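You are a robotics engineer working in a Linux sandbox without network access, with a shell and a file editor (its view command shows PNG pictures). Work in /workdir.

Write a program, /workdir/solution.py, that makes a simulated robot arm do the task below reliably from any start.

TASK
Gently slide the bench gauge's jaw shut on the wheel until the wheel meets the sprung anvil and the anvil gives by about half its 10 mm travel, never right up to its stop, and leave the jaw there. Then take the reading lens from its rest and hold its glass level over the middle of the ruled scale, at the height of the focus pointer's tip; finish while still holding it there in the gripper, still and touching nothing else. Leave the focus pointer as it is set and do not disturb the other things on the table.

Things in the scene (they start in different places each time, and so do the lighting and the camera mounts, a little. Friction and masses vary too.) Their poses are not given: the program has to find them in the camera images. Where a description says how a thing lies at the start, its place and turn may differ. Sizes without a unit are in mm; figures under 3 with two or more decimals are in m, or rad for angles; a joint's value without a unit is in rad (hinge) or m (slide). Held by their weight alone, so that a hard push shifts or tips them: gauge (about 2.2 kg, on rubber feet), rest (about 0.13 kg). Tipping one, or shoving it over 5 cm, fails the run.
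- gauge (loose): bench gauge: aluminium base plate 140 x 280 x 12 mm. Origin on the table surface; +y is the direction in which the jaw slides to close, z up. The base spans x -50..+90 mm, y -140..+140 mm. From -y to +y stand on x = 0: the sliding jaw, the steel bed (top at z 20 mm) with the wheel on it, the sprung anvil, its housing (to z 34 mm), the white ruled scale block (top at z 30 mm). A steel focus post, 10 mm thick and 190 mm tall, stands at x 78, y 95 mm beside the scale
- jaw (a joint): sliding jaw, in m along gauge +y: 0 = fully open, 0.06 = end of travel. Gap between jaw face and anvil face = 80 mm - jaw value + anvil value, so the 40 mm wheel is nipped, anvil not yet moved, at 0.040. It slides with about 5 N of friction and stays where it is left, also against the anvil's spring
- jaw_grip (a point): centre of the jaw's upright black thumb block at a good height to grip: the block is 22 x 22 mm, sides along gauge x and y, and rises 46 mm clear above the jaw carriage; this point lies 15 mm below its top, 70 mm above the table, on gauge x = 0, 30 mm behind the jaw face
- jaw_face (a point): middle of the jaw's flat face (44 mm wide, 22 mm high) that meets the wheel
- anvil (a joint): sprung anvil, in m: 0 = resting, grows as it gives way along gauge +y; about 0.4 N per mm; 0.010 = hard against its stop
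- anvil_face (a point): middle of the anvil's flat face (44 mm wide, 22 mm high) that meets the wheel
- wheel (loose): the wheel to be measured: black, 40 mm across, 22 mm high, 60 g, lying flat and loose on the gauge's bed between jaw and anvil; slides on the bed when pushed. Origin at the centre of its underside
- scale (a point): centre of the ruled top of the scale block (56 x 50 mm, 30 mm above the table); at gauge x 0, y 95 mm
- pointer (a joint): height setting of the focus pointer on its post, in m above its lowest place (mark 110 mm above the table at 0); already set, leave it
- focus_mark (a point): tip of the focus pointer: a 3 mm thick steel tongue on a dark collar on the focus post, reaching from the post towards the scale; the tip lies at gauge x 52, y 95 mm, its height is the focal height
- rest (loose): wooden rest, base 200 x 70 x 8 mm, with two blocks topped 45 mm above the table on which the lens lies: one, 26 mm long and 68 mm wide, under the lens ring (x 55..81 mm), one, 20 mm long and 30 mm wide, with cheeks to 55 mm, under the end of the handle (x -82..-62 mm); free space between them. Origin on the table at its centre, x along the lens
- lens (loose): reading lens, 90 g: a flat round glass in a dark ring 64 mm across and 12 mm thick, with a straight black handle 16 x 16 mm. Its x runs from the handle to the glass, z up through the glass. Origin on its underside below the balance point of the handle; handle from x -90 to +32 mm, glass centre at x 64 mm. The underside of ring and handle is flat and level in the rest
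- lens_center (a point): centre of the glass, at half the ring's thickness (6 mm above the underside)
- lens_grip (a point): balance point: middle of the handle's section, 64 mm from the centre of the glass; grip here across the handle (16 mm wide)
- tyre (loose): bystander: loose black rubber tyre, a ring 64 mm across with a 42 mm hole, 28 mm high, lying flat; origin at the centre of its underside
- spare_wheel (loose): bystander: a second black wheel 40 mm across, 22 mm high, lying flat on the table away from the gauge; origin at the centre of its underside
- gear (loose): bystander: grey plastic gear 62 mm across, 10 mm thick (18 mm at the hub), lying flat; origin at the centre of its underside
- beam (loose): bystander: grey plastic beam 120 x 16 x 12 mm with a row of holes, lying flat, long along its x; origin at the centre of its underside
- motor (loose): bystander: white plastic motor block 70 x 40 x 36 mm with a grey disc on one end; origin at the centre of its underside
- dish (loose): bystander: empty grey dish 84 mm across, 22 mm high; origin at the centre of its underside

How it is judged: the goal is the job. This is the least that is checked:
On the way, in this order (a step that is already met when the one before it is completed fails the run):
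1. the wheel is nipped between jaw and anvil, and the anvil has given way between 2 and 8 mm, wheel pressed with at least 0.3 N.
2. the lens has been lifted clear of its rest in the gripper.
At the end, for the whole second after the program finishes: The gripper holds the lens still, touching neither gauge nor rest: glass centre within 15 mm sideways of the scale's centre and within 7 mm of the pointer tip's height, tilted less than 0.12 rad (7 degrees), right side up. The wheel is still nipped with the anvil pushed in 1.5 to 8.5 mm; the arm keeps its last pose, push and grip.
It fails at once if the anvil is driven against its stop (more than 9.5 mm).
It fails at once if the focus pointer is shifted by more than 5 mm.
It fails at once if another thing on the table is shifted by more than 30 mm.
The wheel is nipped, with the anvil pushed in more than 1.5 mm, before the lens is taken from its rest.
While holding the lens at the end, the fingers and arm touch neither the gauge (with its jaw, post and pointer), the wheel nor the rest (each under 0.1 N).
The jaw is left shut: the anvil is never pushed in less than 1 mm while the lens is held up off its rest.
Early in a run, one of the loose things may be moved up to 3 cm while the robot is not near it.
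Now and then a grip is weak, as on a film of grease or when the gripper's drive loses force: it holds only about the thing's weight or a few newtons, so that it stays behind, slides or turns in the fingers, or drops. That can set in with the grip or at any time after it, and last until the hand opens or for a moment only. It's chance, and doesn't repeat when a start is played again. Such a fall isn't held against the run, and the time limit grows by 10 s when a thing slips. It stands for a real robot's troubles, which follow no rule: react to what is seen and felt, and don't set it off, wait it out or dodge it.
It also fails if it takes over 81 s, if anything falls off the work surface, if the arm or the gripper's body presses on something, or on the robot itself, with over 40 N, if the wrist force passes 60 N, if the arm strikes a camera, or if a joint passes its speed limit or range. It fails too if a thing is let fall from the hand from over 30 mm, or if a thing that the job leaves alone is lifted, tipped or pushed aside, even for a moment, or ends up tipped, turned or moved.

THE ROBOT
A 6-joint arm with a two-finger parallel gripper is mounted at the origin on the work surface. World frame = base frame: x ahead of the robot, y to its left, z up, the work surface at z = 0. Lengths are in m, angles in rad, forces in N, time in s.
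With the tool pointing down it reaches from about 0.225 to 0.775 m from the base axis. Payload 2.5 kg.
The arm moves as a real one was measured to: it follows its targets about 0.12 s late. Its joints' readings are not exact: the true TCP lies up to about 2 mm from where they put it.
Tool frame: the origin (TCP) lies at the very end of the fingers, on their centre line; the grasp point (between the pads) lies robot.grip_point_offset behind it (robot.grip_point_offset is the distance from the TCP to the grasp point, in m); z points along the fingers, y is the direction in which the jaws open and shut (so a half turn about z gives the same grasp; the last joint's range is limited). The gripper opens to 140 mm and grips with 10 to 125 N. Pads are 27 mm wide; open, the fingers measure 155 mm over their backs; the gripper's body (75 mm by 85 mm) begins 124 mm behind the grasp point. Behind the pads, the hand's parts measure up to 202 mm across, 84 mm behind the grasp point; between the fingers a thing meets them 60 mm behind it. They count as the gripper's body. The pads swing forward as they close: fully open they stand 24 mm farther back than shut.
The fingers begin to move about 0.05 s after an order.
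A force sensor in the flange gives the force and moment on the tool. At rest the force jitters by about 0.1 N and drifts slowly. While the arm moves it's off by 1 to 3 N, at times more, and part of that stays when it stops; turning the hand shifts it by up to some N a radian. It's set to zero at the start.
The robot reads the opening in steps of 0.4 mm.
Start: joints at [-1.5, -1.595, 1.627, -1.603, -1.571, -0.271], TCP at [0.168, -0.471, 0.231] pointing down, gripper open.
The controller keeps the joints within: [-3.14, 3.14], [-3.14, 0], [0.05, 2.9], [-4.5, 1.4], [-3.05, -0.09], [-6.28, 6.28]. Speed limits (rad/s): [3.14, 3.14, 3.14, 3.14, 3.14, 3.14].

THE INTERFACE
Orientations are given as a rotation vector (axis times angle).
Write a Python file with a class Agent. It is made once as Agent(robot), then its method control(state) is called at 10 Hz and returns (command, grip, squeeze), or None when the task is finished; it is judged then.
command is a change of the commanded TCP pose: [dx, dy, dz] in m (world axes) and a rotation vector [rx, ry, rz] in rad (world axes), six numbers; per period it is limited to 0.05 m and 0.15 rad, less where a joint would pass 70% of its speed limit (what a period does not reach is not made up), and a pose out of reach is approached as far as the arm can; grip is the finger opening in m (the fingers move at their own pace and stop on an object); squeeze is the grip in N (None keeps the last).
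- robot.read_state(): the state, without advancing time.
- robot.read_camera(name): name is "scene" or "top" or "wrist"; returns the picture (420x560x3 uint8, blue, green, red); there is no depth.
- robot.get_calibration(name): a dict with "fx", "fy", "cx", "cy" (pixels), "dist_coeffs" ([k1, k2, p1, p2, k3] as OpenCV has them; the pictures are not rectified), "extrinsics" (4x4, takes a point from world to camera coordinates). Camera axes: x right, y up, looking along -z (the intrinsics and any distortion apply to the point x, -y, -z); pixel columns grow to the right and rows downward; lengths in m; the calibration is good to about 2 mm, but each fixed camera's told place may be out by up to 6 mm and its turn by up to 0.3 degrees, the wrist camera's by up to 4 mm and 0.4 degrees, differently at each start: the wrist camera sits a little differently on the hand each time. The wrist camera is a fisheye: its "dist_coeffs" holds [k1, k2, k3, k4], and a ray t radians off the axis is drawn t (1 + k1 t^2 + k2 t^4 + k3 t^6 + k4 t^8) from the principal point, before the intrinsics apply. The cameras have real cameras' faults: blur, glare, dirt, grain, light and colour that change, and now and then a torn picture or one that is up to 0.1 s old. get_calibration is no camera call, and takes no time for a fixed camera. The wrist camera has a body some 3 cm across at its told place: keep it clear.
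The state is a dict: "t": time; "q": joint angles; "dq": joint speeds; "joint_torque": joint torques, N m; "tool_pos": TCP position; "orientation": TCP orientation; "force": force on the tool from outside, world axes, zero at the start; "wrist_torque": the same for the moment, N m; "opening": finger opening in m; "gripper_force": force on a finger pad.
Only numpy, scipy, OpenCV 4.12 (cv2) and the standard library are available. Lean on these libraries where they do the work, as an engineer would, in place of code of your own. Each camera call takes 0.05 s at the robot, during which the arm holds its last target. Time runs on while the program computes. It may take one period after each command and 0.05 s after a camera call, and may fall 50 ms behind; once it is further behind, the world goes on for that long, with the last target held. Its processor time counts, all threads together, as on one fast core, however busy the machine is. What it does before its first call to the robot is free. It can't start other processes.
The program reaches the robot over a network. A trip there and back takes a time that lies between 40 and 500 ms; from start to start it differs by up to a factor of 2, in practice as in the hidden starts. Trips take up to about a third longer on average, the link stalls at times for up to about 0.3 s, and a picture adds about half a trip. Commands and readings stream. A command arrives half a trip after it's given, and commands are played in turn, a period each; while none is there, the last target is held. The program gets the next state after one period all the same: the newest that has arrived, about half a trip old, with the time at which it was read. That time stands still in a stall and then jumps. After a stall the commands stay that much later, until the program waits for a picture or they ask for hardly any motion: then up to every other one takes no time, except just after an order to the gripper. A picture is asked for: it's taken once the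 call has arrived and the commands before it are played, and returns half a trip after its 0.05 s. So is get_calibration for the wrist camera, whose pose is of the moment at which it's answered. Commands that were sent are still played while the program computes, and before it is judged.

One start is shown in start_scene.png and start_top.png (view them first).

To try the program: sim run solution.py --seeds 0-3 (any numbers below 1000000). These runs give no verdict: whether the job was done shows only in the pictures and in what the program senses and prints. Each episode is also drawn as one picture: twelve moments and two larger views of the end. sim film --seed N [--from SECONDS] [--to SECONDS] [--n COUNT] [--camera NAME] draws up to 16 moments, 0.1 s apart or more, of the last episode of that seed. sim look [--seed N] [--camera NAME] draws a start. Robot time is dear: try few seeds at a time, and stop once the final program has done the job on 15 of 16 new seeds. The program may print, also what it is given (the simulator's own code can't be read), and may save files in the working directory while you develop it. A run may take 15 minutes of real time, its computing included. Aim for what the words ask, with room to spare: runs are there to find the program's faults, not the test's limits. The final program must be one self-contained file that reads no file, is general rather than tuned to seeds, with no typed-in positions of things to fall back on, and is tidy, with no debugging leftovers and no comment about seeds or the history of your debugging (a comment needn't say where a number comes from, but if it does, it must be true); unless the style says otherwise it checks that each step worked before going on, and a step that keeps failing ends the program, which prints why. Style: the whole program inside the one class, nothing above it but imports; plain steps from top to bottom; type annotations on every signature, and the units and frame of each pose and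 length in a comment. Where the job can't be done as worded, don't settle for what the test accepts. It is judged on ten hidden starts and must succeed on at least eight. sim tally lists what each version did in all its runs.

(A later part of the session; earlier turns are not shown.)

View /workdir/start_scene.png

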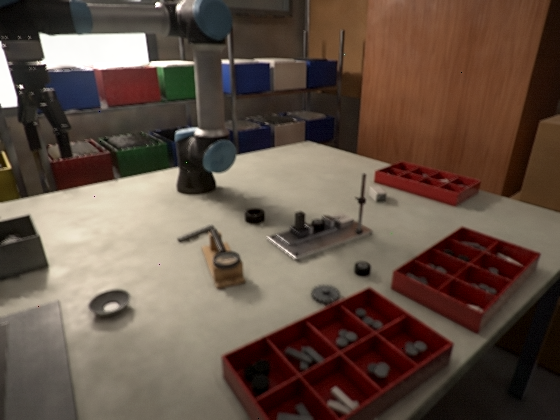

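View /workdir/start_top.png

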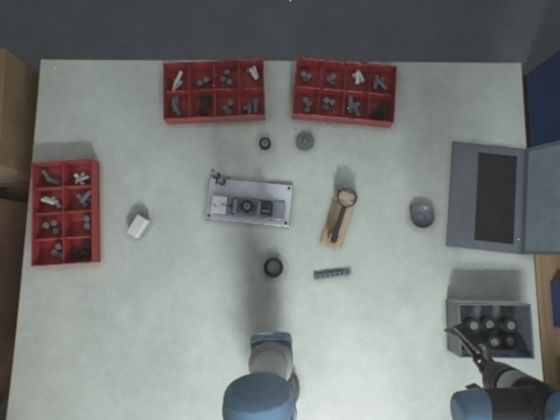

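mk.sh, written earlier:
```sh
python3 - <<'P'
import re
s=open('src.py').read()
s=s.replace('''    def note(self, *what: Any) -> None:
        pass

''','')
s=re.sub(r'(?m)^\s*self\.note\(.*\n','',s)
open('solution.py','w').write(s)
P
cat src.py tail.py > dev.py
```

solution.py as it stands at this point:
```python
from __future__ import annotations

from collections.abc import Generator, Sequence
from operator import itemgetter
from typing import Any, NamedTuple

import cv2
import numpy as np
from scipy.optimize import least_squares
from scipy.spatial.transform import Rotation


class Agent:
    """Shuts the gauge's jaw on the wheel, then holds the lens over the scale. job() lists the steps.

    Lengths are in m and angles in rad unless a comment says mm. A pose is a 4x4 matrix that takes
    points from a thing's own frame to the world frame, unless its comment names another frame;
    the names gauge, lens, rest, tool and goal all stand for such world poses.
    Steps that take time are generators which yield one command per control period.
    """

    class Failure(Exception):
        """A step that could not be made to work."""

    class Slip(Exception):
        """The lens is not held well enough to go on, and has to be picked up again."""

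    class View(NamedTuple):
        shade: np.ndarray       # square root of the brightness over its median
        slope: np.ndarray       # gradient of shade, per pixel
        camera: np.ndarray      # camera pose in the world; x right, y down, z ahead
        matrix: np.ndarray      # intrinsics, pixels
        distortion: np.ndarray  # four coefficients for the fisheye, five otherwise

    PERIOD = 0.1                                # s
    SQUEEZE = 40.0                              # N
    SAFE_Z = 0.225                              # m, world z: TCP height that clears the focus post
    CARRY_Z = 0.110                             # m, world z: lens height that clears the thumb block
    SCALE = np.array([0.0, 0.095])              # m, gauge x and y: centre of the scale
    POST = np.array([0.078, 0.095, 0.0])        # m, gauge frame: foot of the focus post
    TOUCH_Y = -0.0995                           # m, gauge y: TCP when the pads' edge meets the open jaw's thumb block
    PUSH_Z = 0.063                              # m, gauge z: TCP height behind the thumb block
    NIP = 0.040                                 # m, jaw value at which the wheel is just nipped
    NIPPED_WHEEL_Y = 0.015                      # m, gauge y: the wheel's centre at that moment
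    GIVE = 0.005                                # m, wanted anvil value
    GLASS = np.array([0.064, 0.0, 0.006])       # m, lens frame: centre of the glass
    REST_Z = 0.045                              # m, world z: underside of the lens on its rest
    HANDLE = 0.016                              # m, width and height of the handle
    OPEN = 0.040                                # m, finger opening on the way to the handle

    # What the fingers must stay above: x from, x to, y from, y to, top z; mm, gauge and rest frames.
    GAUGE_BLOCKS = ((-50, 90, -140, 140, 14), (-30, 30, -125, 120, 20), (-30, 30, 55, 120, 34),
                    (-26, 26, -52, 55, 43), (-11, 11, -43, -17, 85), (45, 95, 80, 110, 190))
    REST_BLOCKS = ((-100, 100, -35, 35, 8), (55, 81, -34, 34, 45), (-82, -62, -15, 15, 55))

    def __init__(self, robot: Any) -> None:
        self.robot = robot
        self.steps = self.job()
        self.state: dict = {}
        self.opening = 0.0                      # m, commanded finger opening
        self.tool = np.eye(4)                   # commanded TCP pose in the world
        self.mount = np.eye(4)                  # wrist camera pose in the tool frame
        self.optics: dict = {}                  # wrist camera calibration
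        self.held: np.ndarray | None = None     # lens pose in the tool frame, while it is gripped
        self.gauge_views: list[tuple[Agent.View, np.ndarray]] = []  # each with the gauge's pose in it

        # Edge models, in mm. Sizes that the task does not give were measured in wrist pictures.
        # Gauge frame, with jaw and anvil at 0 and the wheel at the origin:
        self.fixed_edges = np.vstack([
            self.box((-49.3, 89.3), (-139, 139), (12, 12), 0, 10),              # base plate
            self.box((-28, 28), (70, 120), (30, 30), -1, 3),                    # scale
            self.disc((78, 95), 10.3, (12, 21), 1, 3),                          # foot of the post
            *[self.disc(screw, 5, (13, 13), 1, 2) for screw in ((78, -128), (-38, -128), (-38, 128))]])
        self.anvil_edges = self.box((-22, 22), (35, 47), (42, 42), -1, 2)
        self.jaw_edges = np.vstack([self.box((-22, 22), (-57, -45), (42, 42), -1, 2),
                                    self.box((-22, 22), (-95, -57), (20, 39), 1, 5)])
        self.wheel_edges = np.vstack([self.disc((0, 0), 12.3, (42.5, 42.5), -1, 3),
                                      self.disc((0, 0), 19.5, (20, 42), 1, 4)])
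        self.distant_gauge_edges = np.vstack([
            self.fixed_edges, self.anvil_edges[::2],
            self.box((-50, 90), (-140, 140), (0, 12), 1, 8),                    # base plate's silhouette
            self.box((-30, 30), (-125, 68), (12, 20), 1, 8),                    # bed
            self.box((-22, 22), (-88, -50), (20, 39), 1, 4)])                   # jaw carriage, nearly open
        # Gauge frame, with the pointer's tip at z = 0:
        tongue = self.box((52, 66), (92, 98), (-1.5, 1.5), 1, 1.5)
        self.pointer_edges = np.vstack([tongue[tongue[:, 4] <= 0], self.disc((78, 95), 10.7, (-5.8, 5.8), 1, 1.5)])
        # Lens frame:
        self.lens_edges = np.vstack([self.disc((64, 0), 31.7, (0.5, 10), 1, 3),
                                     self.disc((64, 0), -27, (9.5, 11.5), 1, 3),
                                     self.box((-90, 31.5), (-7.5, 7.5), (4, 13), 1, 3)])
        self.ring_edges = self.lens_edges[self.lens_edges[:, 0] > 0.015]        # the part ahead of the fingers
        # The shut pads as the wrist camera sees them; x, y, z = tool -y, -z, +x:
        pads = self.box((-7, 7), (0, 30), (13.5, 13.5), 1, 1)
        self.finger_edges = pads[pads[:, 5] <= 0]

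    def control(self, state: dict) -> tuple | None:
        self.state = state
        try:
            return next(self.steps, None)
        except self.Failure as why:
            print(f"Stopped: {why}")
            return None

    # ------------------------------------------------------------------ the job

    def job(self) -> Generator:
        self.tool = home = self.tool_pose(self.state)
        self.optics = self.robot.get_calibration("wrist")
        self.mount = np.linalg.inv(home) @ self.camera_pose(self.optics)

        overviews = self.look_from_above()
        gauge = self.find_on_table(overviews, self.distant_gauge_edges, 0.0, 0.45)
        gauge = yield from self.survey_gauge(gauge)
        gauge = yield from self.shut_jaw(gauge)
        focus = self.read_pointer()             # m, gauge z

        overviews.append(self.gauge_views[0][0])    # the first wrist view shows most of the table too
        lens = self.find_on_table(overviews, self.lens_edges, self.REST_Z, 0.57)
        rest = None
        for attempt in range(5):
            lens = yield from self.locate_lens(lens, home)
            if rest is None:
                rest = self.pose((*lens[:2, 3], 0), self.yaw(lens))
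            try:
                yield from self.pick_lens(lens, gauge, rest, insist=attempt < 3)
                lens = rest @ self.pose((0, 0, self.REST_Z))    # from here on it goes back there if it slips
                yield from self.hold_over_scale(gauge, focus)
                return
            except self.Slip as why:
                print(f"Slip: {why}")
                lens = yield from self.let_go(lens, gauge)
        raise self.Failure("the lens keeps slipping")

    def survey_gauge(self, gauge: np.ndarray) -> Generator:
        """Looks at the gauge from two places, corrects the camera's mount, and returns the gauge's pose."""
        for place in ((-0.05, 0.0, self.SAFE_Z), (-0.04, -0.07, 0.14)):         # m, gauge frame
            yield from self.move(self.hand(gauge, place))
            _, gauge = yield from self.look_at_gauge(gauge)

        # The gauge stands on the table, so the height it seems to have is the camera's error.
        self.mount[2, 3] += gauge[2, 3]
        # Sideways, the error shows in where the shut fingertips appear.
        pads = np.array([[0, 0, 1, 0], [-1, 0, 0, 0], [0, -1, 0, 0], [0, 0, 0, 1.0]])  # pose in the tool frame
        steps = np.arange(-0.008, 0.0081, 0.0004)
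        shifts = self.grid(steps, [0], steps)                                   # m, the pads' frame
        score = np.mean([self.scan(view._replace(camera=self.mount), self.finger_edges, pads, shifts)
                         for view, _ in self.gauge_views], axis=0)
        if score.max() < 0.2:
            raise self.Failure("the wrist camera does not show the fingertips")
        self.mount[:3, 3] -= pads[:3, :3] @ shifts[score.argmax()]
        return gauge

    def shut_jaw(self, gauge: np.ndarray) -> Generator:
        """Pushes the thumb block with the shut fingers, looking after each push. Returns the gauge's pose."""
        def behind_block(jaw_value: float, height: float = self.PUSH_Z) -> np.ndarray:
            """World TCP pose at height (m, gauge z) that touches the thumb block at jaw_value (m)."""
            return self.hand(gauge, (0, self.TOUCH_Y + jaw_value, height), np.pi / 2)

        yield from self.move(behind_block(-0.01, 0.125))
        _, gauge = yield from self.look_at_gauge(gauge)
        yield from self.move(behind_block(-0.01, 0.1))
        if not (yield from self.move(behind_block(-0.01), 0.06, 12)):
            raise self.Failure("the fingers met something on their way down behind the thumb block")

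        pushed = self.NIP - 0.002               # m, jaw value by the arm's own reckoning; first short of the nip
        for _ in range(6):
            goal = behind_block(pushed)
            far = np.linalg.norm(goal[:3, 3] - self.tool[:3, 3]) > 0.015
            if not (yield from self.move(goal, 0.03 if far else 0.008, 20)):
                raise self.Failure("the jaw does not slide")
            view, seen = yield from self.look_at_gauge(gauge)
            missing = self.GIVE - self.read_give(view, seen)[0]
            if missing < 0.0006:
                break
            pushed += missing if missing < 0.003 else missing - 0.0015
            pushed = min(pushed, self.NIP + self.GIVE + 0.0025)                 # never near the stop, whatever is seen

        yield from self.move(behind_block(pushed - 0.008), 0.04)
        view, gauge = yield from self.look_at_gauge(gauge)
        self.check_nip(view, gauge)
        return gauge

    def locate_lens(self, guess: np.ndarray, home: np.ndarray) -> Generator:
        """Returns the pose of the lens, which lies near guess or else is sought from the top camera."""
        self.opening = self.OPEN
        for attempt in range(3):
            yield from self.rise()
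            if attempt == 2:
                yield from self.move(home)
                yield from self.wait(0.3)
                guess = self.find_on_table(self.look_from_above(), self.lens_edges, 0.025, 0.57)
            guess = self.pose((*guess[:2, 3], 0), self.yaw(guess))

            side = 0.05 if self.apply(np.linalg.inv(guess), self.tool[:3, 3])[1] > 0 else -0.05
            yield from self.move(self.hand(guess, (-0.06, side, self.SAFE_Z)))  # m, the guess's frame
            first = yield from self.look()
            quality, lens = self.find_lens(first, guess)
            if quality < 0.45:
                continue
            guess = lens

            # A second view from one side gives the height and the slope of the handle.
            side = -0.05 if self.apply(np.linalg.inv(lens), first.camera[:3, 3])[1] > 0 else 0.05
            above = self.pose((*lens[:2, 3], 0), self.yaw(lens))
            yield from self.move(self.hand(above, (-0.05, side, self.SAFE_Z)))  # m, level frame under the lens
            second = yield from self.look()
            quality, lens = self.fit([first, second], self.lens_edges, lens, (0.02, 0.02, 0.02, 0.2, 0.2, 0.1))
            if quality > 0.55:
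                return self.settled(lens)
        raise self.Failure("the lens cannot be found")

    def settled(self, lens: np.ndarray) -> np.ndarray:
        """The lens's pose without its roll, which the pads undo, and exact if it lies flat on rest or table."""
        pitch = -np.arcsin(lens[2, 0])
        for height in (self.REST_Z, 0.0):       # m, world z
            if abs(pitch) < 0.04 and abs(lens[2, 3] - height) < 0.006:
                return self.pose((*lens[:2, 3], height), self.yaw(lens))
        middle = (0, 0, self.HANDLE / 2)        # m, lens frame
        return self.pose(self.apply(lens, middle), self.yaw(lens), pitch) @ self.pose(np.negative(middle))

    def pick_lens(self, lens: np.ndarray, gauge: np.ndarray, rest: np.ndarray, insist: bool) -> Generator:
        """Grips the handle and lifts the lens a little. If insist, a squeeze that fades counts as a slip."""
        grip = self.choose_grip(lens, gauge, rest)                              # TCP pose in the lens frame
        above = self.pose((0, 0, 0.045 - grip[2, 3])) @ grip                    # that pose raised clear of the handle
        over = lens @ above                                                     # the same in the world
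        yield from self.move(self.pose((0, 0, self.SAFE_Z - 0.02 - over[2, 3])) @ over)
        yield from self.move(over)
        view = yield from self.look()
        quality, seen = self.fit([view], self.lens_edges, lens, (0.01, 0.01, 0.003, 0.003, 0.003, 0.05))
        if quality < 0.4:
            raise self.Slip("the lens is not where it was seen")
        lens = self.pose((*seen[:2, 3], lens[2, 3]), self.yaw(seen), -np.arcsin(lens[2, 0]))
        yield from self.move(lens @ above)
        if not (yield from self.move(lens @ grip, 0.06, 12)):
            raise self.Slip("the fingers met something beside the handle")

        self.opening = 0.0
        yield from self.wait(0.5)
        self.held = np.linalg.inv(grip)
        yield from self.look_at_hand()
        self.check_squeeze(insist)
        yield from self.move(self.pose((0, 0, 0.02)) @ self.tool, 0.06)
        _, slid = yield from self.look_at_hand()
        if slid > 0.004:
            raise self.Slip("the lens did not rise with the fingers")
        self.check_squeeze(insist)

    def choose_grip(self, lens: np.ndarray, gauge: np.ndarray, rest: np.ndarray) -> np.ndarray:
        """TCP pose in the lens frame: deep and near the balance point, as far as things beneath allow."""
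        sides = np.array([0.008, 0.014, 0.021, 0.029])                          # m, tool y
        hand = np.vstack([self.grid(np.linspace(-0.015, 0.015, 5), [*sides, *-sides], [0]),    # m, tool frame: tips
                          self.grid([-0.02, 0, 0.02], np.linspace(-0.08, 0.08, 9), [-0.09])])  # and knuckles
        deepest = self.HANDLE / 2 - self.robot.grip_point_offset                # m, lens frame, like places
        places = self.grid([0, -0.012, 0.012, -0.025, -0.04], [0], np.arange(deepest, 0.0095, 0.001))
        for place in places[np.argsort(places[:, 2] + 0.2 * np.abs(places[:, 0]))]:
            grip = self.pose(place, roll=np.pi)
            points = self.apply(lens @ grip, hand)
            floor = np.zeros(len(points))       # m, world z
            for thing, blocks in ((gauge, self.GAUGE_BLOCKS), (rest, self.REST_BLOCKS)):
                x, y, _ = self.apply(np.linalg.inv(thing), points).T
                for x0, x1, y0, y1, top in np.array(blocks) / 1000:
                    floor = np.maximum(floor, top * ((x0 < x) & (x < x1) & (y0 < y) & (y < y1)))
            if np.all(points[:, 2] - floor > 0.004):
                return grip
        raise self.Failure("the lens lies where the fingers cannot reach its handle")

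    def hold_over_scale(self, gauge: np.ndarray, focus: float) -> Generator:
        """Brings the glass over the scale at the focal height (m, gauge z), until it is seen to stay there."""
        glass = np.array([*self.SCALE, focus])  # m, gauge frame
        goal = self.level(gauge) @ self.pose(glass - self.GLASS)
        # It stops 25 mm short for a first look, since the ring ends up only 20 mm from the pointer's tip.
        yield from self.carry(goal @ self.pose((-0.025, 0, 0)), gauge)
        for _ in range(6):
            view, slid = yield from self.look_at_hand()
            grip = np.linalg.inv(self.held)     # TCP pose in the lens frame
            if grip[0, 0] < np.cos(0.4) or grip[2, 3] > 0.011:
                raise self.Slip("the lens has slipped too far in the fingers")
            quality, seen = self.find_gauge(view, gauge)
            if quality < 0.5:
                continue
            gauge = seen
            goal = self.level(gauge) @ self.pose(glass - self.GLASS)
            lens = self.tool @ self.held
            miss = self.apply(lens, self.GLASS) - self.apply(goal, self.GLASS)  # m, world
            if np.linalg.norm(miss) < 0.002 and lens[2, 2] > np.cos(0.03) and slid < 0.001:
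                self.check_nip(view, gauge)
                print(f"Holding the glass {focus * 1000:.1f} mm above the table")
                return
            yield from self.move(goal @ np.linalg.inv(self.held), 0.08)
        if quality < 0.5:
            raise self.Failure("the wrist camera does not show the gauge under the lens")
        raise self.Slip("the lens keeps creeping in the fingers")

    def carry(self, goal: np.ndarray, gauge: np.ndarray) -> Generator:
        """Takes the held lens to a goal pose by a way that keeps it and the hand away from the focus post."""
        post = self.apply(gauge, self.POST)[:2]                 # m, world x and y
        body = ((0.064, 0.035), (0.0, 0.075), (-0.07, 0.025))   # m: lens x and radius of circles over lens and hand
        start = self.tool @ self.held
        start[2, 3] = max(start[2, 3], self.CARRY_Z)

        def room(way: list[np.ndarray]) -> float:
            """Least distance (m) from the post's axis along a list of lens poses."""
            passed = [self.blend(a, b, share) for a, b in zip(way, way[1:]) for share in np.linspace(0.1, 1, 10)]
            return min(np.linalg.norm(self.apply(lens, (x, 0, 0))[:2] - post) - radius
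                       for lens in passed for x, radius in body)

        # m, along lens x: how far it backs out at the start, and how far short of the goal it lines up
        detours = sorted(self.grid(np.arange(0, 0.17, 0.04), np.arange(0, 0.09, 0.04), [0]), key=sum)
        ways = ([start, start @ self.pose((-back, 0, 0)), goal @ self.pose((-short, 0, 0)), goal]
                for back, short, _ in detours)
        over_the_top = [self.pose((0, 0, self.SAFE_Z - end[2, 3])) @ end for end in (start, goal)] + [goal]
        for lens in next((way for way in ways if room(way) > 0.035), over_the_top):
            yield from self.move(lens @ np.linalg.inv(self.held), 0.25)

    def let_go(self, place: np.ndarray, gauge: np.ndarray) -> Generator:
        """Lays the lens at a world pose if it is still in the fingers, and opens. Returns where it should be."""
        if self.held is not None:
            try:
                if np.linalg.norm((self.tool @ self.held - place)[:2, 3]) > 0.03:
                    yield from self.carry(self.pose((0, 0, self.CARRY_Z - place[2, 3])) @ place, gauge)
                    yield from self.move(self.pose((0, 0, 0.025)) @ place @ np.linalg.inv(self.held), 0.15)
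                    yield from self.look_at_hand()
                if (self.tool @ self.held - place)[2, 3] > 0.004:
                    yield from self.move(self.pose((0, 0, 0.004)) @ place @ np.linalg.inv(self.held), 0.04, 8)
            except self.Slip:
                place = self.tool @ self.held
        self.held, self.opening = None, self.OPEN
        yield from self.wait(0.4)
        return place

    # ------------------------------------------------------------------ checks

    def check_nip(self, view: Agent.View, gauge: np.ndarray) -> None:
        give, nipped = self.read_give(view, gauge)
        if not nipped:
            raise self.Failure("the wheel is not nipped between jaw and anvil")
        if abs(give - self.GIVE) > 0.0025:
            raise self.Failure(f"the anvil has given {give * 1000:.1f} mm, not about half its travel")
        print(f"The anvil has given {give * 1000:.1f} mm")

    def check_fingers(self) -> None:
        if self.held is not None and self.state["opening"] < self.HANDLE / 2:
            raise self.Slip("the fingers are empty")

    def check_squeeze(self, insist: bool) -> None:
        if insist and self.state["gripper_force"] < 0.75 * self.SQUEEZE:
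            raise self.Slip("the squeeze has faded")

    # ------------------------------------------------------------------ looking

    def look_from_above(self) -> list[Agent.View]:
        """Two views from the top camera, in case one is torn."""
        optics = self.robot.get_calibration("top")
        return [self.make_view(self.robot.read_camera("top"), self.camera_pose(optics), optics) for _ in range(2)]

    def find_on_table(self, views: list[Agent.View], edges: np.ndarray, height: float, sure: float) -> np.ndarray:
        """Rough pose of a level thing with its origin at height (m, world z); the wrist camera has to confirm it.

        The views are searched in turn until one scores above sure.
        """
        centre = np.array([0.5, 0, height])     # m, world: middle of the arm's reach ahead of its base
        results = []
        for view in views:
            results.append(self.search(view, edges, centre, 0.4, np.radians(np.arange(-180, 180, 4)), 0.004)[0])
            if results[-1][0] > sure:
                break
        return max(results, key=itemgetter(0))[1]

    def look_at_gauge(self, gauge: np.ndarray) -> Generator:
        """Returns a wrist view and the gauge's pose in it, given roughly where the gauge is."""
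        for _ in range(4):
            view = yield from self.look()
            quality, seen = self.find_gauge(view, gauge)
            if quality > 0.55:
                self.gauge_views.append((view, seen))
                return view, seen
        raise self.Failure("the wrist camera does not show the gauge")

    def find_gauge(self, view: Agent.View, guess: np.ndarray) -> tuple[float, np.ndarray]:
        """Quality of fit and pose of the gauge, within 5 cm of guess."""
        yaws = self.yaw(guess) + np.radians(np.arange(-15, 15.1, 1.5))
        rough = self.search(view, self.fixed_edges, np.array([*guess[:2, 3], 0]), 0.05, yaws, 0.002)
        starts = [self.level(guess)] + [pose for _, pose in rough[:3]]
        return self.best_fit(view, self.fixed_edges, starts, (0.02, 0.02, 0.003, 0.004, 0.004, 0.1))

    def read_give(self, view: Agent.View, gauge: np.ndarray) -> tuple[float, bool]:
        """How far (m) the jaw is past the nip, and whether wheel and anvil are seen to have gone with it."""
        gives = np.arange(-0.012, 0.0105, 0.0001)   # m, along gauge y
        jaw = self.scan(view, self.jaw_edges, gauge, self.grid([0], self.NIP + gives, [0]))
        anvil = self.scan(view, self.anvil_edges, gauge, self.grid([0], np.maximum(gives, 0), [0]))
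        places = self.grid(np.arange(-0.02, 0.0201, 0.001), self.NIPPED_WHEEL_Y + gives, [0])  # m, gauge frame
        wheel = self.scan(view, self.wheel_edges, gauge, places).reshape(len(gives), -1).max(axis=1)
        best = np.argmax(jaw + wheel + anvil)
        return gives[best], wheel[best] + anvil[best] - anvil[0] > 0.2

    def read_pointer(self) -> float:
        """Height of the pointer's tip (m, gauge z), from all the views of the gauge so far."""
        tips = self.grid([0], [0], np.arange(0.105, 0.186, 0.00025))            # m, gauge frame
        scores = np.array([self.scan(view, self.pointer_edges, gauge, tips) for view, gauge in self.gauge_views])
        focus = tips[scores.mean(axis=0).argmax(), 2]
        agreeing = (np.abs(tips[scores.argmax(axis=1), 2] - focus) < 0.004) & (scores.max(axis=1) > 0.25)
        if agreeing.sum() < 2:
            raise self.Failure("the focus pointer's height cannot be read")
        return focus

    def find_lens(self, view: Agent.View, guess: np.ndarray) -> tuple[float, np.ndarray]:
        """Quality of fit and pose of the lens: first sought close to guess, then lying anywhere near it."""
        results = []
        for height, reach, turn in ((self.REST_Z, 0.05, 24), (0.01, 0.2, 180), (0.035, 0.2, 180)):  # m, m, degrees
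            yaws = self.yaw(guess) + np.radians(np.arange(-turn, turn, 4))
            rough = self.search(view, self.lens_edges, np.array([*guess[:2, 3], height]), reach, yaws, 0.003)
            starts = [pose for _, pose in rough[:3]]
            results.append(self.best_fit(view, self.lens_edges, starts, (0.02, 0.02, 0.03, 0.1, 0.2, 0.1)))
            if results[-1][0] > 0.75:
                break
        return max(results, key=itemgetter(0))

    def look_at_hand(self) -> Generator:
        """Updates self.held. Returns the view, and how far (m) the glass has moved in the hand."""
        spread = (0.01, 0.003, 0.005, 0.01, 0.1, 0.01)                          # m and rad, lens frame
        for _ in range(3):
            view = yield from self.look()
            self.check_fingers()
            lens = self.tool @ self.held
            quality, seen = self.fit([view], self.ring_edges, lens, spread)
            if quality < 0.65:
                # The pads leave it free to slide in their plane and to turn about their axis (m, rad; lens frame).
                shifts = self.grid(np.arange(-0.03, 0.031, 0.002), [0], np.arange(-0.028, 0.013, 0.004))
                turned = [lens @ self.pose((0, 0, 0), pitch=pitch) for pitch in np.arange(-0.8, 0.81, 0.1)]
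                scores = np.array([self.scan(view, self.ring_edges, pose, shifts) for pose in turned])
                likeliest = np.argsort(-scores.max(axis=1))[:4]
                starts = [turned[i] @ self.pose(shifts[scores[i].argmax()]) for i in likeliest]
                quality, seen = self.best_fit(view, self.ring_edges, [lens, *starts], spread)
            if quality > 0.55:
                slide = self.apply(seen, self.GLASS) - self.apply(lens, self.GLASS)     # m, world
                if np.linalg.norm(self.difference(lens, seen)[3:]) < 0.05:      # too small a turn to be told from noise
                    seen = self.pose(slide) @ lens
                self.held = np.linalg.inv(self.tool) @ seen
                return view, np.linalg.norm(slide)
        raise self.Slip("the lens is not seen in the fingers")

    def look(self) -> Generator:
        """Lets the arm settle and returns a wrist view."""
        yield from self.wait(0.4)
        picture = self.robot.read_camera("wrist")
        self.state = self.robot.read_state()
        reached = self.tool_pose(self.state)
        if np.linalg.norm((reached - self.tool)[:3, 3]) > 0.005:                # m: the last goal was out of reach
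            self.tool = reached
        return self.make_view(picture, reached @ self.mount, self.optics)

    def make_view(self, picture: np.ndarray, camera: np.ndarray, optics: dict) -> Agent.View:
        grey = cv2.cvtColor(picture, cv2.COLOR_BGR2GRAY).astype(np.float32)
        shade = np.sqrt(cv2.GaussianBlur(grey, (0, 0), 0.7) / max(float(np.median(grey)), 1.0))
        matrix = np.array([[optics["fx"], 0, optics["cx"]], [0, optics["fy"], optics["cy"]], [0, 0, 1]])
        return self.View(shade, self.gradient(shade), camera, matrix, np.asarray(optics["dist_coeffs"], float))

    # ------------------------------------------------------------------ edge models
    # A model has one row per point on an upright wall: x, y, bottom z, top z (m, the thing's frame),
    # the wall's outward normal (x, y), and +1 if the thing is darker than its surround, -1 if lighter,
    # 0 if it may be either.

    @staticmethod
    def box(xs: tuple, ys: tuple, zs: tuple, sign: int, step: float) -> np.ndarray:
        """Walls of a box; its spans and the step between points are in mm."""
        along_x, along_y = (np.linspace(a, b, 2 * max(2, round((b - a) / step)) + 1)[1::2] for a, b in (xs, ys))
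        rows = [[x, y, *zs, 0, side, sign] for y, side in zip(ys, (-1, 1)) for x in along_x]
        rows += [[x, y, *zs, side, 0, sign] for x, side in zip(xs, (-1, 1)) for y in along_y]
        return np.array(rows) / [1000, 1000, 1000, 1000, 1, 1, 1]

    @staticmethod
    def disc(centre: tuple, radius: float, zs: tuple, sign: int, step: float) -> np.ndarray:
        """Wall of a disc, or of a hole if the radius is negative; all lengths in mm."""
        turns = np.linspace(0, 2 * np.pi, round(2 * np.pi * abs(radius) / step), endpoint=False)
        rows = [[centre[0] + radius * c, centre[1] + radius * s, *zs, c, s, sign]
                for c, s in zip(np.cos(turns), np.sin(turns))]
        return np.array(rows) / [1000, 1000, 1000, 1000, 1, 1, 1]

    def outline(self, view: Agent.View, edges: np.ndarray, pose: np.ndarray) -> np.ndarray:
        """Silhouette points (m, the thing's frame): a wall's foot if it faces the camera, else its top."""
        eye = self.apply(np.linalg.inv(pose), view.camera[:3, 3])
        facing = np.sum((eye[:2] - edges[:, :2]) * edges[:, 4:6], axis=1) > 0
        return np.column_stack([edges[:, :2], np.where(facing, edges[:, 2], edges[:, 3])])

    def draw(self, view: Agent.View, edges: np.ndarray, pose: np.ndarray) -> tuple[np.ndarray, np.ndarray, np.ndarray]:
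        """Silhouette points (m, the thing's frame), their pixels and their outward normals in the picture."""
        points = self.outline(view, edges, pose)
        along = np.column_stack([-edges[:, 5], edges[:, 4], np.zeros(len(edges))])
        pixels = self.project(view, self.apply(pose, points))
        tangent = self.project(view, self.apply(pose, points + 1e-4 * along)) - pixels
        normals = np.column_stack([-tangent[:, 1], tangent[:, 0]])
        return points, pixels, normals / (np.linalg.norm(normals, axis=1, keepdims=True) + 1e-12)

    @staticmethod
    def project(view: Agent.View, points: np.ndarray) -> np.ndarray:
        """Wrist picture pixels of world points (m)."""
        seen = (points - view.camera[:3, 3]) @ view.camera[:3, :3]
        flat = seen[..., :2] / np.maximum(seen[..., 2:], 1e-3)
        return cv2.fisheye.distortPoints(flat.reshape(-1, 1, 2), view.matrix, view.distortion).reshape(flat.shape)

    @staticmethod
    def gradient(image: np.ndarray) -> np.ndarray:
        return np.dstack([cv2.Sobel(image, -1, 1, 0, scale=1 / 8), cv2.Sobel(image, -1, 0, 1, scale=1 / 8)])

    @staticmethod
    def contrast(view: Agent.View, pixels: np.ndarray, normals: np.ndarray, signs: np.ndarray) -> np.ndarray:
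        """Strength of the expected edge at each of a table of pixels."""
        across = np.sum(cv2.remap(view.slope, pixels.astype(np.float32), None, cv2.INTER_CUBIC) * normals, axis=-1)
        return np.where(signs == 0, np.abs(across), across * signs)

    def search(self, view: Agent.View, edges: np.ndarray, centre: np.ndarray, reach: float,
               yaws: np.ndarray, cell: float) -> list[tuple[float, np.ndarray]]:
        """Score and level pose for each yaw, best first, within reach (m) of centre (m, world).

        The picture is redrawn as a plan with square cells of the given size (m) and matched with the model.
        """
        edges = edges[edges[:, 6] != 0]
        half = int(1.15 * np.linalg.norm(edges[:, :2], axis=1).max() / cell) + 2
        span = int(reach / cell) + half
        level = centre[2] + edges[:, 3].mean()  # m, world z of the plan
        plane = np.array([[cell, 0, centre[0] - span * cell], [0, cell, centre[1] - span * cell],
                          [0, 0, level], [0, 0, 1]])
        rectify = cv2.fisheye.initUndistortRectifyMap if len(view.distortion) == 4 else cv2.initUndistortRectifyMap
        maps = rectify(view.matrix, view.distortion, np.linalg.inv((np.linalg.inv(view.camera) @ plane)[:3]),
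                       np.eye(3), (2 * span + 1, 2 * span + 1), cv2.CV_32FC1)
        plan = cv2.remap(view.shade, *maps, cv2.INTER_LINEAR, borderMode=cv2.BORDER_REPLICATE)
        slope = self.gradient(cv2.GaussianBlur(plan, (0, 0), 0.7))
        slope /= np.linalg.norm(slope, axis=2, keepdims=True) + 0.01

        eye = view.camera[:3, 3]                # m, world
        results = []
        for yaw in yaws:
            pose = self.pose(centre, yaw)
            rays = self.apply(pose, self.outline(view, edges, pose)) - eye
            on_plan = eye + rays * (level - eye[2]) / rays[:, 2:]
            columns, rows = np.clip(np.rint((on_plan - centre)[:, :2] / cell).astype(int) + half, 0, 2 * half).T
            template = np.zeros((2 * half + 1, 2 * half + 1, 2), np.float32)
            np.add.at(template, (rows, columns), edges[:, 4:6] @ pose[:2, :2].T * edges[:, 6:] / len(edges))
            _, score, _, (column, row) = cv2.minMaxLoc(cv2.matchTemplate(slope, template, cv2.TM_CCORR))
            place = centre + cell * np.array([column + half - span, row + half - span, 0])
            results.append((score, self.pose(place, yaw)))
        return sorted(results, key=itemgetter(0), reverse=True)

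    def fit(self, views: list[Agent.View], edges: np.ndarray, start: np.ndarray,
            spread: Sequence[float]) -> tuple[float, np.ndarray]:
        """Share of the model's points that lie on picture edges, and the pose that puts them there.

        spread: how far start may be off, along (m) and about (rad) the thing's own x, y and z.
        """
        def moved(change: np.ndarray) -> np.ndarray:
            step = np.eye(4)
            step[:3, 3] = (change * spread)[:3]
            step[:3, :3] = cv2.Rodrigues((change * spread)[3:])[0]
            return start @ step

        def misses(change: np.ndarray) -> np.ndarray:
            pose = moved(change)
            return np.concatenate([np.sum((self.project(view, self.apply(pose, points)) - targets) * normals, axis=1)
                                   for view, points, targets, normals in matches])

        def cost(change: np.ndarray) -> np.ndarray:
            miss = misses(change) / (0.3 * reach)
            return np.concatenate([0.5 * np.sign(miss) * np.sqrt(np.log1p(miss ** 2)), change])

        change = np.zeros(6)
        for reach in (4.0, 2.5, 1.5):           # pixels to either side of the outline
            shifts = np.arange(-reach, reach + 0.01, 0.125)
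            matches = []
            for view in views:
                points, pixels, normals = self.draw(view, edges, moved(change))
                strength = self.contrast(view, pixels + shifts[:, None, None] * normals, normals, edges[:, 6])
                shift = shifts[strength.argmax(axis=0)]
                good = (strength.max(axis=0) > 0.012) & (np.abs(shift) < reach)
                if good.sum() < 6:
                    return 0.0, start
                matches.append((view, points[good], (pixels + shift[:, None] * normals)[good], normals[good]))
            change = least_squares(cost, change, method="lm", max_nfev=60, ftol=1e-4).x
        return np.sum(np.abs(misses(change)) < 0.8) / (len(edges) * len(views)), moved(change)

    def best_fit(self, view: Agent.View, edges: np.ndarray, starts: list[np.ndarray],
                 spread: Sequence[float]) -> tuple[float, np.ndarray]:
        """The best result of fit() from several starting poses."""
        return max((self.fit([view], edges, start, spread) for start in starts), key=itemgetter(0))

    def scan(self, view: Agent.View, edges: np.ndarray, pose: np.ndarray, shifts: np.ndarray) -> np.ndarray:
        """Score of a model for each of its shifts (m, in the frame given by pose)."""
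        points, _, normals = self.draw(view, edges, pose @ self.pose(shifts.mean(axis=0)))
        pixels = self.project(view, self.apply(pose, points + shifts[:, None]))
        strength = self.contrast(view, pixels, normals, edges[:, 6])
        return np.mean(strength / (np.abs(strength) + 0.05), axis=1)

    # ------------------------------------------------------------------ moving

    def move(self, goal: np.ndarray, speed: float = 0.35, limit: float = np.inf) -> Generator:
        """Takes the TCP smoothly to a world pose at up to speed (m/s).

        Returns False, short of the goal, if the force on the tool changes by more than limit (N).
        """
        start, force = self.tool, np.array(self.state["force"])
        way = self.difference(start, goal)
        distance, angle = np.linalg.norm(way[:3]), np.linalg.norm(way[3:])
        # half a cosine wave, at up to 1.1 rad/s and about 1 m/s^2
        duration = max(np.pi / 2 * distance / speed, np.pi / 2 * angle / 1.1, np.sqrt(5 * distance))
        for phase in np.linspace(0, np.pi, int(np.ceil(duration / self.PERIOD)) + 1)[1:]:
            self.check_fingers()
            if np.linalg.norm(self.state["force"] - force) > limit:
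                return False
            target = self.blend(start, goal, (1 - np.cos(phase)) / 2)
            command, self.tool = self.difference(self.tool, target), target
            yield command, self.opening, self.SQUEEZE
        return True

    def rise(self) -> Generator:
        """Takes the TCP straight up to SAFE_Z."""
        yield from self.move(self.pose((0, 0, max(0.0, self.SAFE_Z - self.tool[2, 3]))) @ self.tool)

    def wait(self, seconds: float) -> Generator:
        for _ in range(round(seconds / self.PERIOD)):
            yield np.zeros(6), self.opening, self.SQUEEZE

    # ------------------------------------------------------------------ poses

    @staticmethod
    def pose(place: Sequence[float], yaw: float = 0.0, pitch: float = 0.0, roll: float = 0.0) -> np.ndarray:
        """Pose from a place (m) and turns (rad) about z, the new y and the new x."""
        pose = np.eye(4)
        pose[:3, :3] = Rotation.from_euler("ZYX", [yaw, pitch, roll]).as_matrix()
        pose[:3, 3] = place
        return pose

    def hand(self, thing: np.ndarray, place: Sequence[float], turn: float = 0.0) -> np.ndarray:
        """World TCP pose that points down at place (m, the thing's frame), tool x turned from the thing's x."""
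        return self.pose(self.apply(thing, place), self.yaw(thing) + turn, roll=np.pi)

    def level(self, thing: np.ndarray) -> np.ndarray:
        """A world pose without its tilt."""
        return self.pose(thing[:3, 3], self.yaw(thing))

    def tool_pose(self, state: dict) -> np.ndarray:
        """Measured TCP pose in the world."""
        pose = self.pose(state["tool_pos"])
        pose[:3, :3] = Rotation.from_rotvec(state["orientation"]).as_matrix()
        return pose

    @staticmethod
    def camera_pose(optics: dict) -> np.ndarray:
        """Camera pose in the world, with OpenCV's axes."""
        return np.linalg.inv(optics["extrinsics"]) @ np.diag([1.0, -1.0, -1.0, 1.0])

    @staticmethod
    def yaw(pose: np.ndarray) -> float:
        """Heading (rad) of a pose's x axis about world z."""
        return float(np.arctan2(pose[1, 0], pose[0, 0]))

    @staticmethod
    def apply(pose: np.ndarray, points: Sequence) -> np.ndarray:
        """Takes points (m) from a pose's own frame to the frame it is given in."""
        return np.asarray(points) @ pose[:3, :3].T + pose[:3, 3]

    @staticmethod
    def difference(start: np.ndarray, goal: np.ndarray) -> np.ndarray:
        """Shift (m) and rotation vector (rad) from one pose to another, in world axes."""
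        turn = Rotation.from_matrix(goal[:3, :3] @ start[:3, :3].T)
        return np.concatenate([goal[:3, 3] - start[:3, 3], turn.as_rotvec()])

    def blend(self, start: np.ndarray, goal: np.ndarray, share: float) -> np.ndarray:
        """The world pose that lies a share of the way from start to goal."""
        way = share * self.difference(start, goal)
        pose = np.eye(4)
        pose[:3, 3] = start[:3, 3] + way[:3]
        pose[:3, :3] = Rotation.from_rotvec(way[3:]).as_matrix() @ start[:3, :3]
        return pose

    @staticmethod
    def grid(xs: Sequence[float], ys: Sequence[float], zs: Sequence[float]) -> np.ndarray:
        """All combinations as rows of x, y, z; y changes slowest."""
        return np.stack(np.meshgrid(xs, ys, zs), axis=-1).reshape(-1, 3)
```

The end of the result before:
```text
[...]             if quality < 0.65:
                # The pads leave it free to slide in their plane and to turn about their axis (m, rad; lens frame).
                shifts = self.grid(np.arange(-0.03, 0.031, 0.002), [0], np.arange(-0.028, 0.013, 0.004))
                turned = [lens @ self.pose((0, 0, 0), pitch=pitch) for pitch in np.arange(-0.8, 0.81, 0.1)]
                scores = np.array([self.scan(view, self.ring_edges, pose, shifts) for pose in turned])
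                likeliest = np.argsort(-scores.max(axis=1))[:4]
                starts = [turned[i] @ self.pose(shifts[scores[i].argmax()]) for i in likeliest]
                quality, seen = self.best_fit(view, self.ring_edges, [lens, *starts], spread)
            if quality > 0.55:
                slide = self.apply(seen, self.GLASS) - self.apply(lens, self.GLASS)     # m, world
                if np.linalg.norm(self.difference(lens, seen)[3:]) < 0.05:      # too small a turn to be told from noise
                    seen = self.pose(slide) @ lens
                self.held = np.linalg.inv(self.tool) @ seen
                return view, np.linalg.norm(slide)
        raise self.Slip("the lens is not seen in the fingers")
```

```bash
cd /workdir; python3 - <<'E'
s=open('src.py').read()
def rep(a,b):
    global s
    assert a in s,a
    s=s.replace(a,b)
rep('''                self.check_nip(view, gauge)
                print(f"Holding the glass {focus * 1000:.1f} mm above the table")
''','''                self.check_nip(view, gauge)
                self.state = self.robot.read_state()
                self.check_fingers()
                print(f"Holding the glass over the scale, {focus * 1000:.1f} mm above the table")
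''')
rep("            if quality > 0.55:\n                self.gauge_views","            if quality > 0.48:\n                self.gauge_views")
rep("quality < 0.5:","quality < 0.48:")
rep("            if quality > 0.55:\n                slide","            if quality > 0.5:\n                slide")
open('src.py','w').write(s)
E
sh mk.sh; sim run solution.py --seeds 100-103
```

```text
seed 100: ran (34.85 s, 2.31 s of it while the program computed)
  peaks (forces smoothed over 0.04 s; joint_speed as a share of its limit): {'wrist_N': 8.13, 'joint_speed': 0.35}
  printed:
    The anvil has given 4.9 mm
    The anvil has given 4.9 mm
    Holding the glass over the scale, 159.5 mm above the table
seed 101: ran (36.23 s, 2.69 s of it while the program computed)
  peaks (forces smoothed over 0.04 s; joint_speed as a share of its limit): {'wrist_N': 7.57, 'joint_speed': 0.47}
  printed:
    The anvil has given 4.9 mm
    The anvil has given 5.1 mm
    Holding the glass over the scale, 150.8 mm above the table
seed 102: ran (35.42 s, 2.12 s of it while the program computed)
  peaks (forces smoothed over 0.04 s; joint_speed as a share of its limit): {'wrist_N': 7.36, 'joint_speed': 0.35}
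  printed:
    The anvil has given 4.8 mm
    The anvil has given 5.0 mm
    Holding the glass over the scale, 115.8 mm above the table
seed 103: ran (34.43 s, 1.82 s of it while the program computed)
  peaks (forces smoothed over 0.04 s; joint_speed as a share of its limit): {'wrist_N': 8.67, 'joint_speed': 0.54}
  printed:
    The anvil has given 5.0 mm
    The anvil has given 5.4 mm
    Holding the glass over the scale, 134.3 mm above the table
seed 100 drawn, picture: /workdir/pics/film_22_100.png
seed 101 drawn, picture: /workdir/pics/film_22_101.png
seed 102 drawn, picture: /workdir/pics/film_22_102.png
seed 103 drawn, picture: /workdir/pics/film_22_103.png
4 run
```

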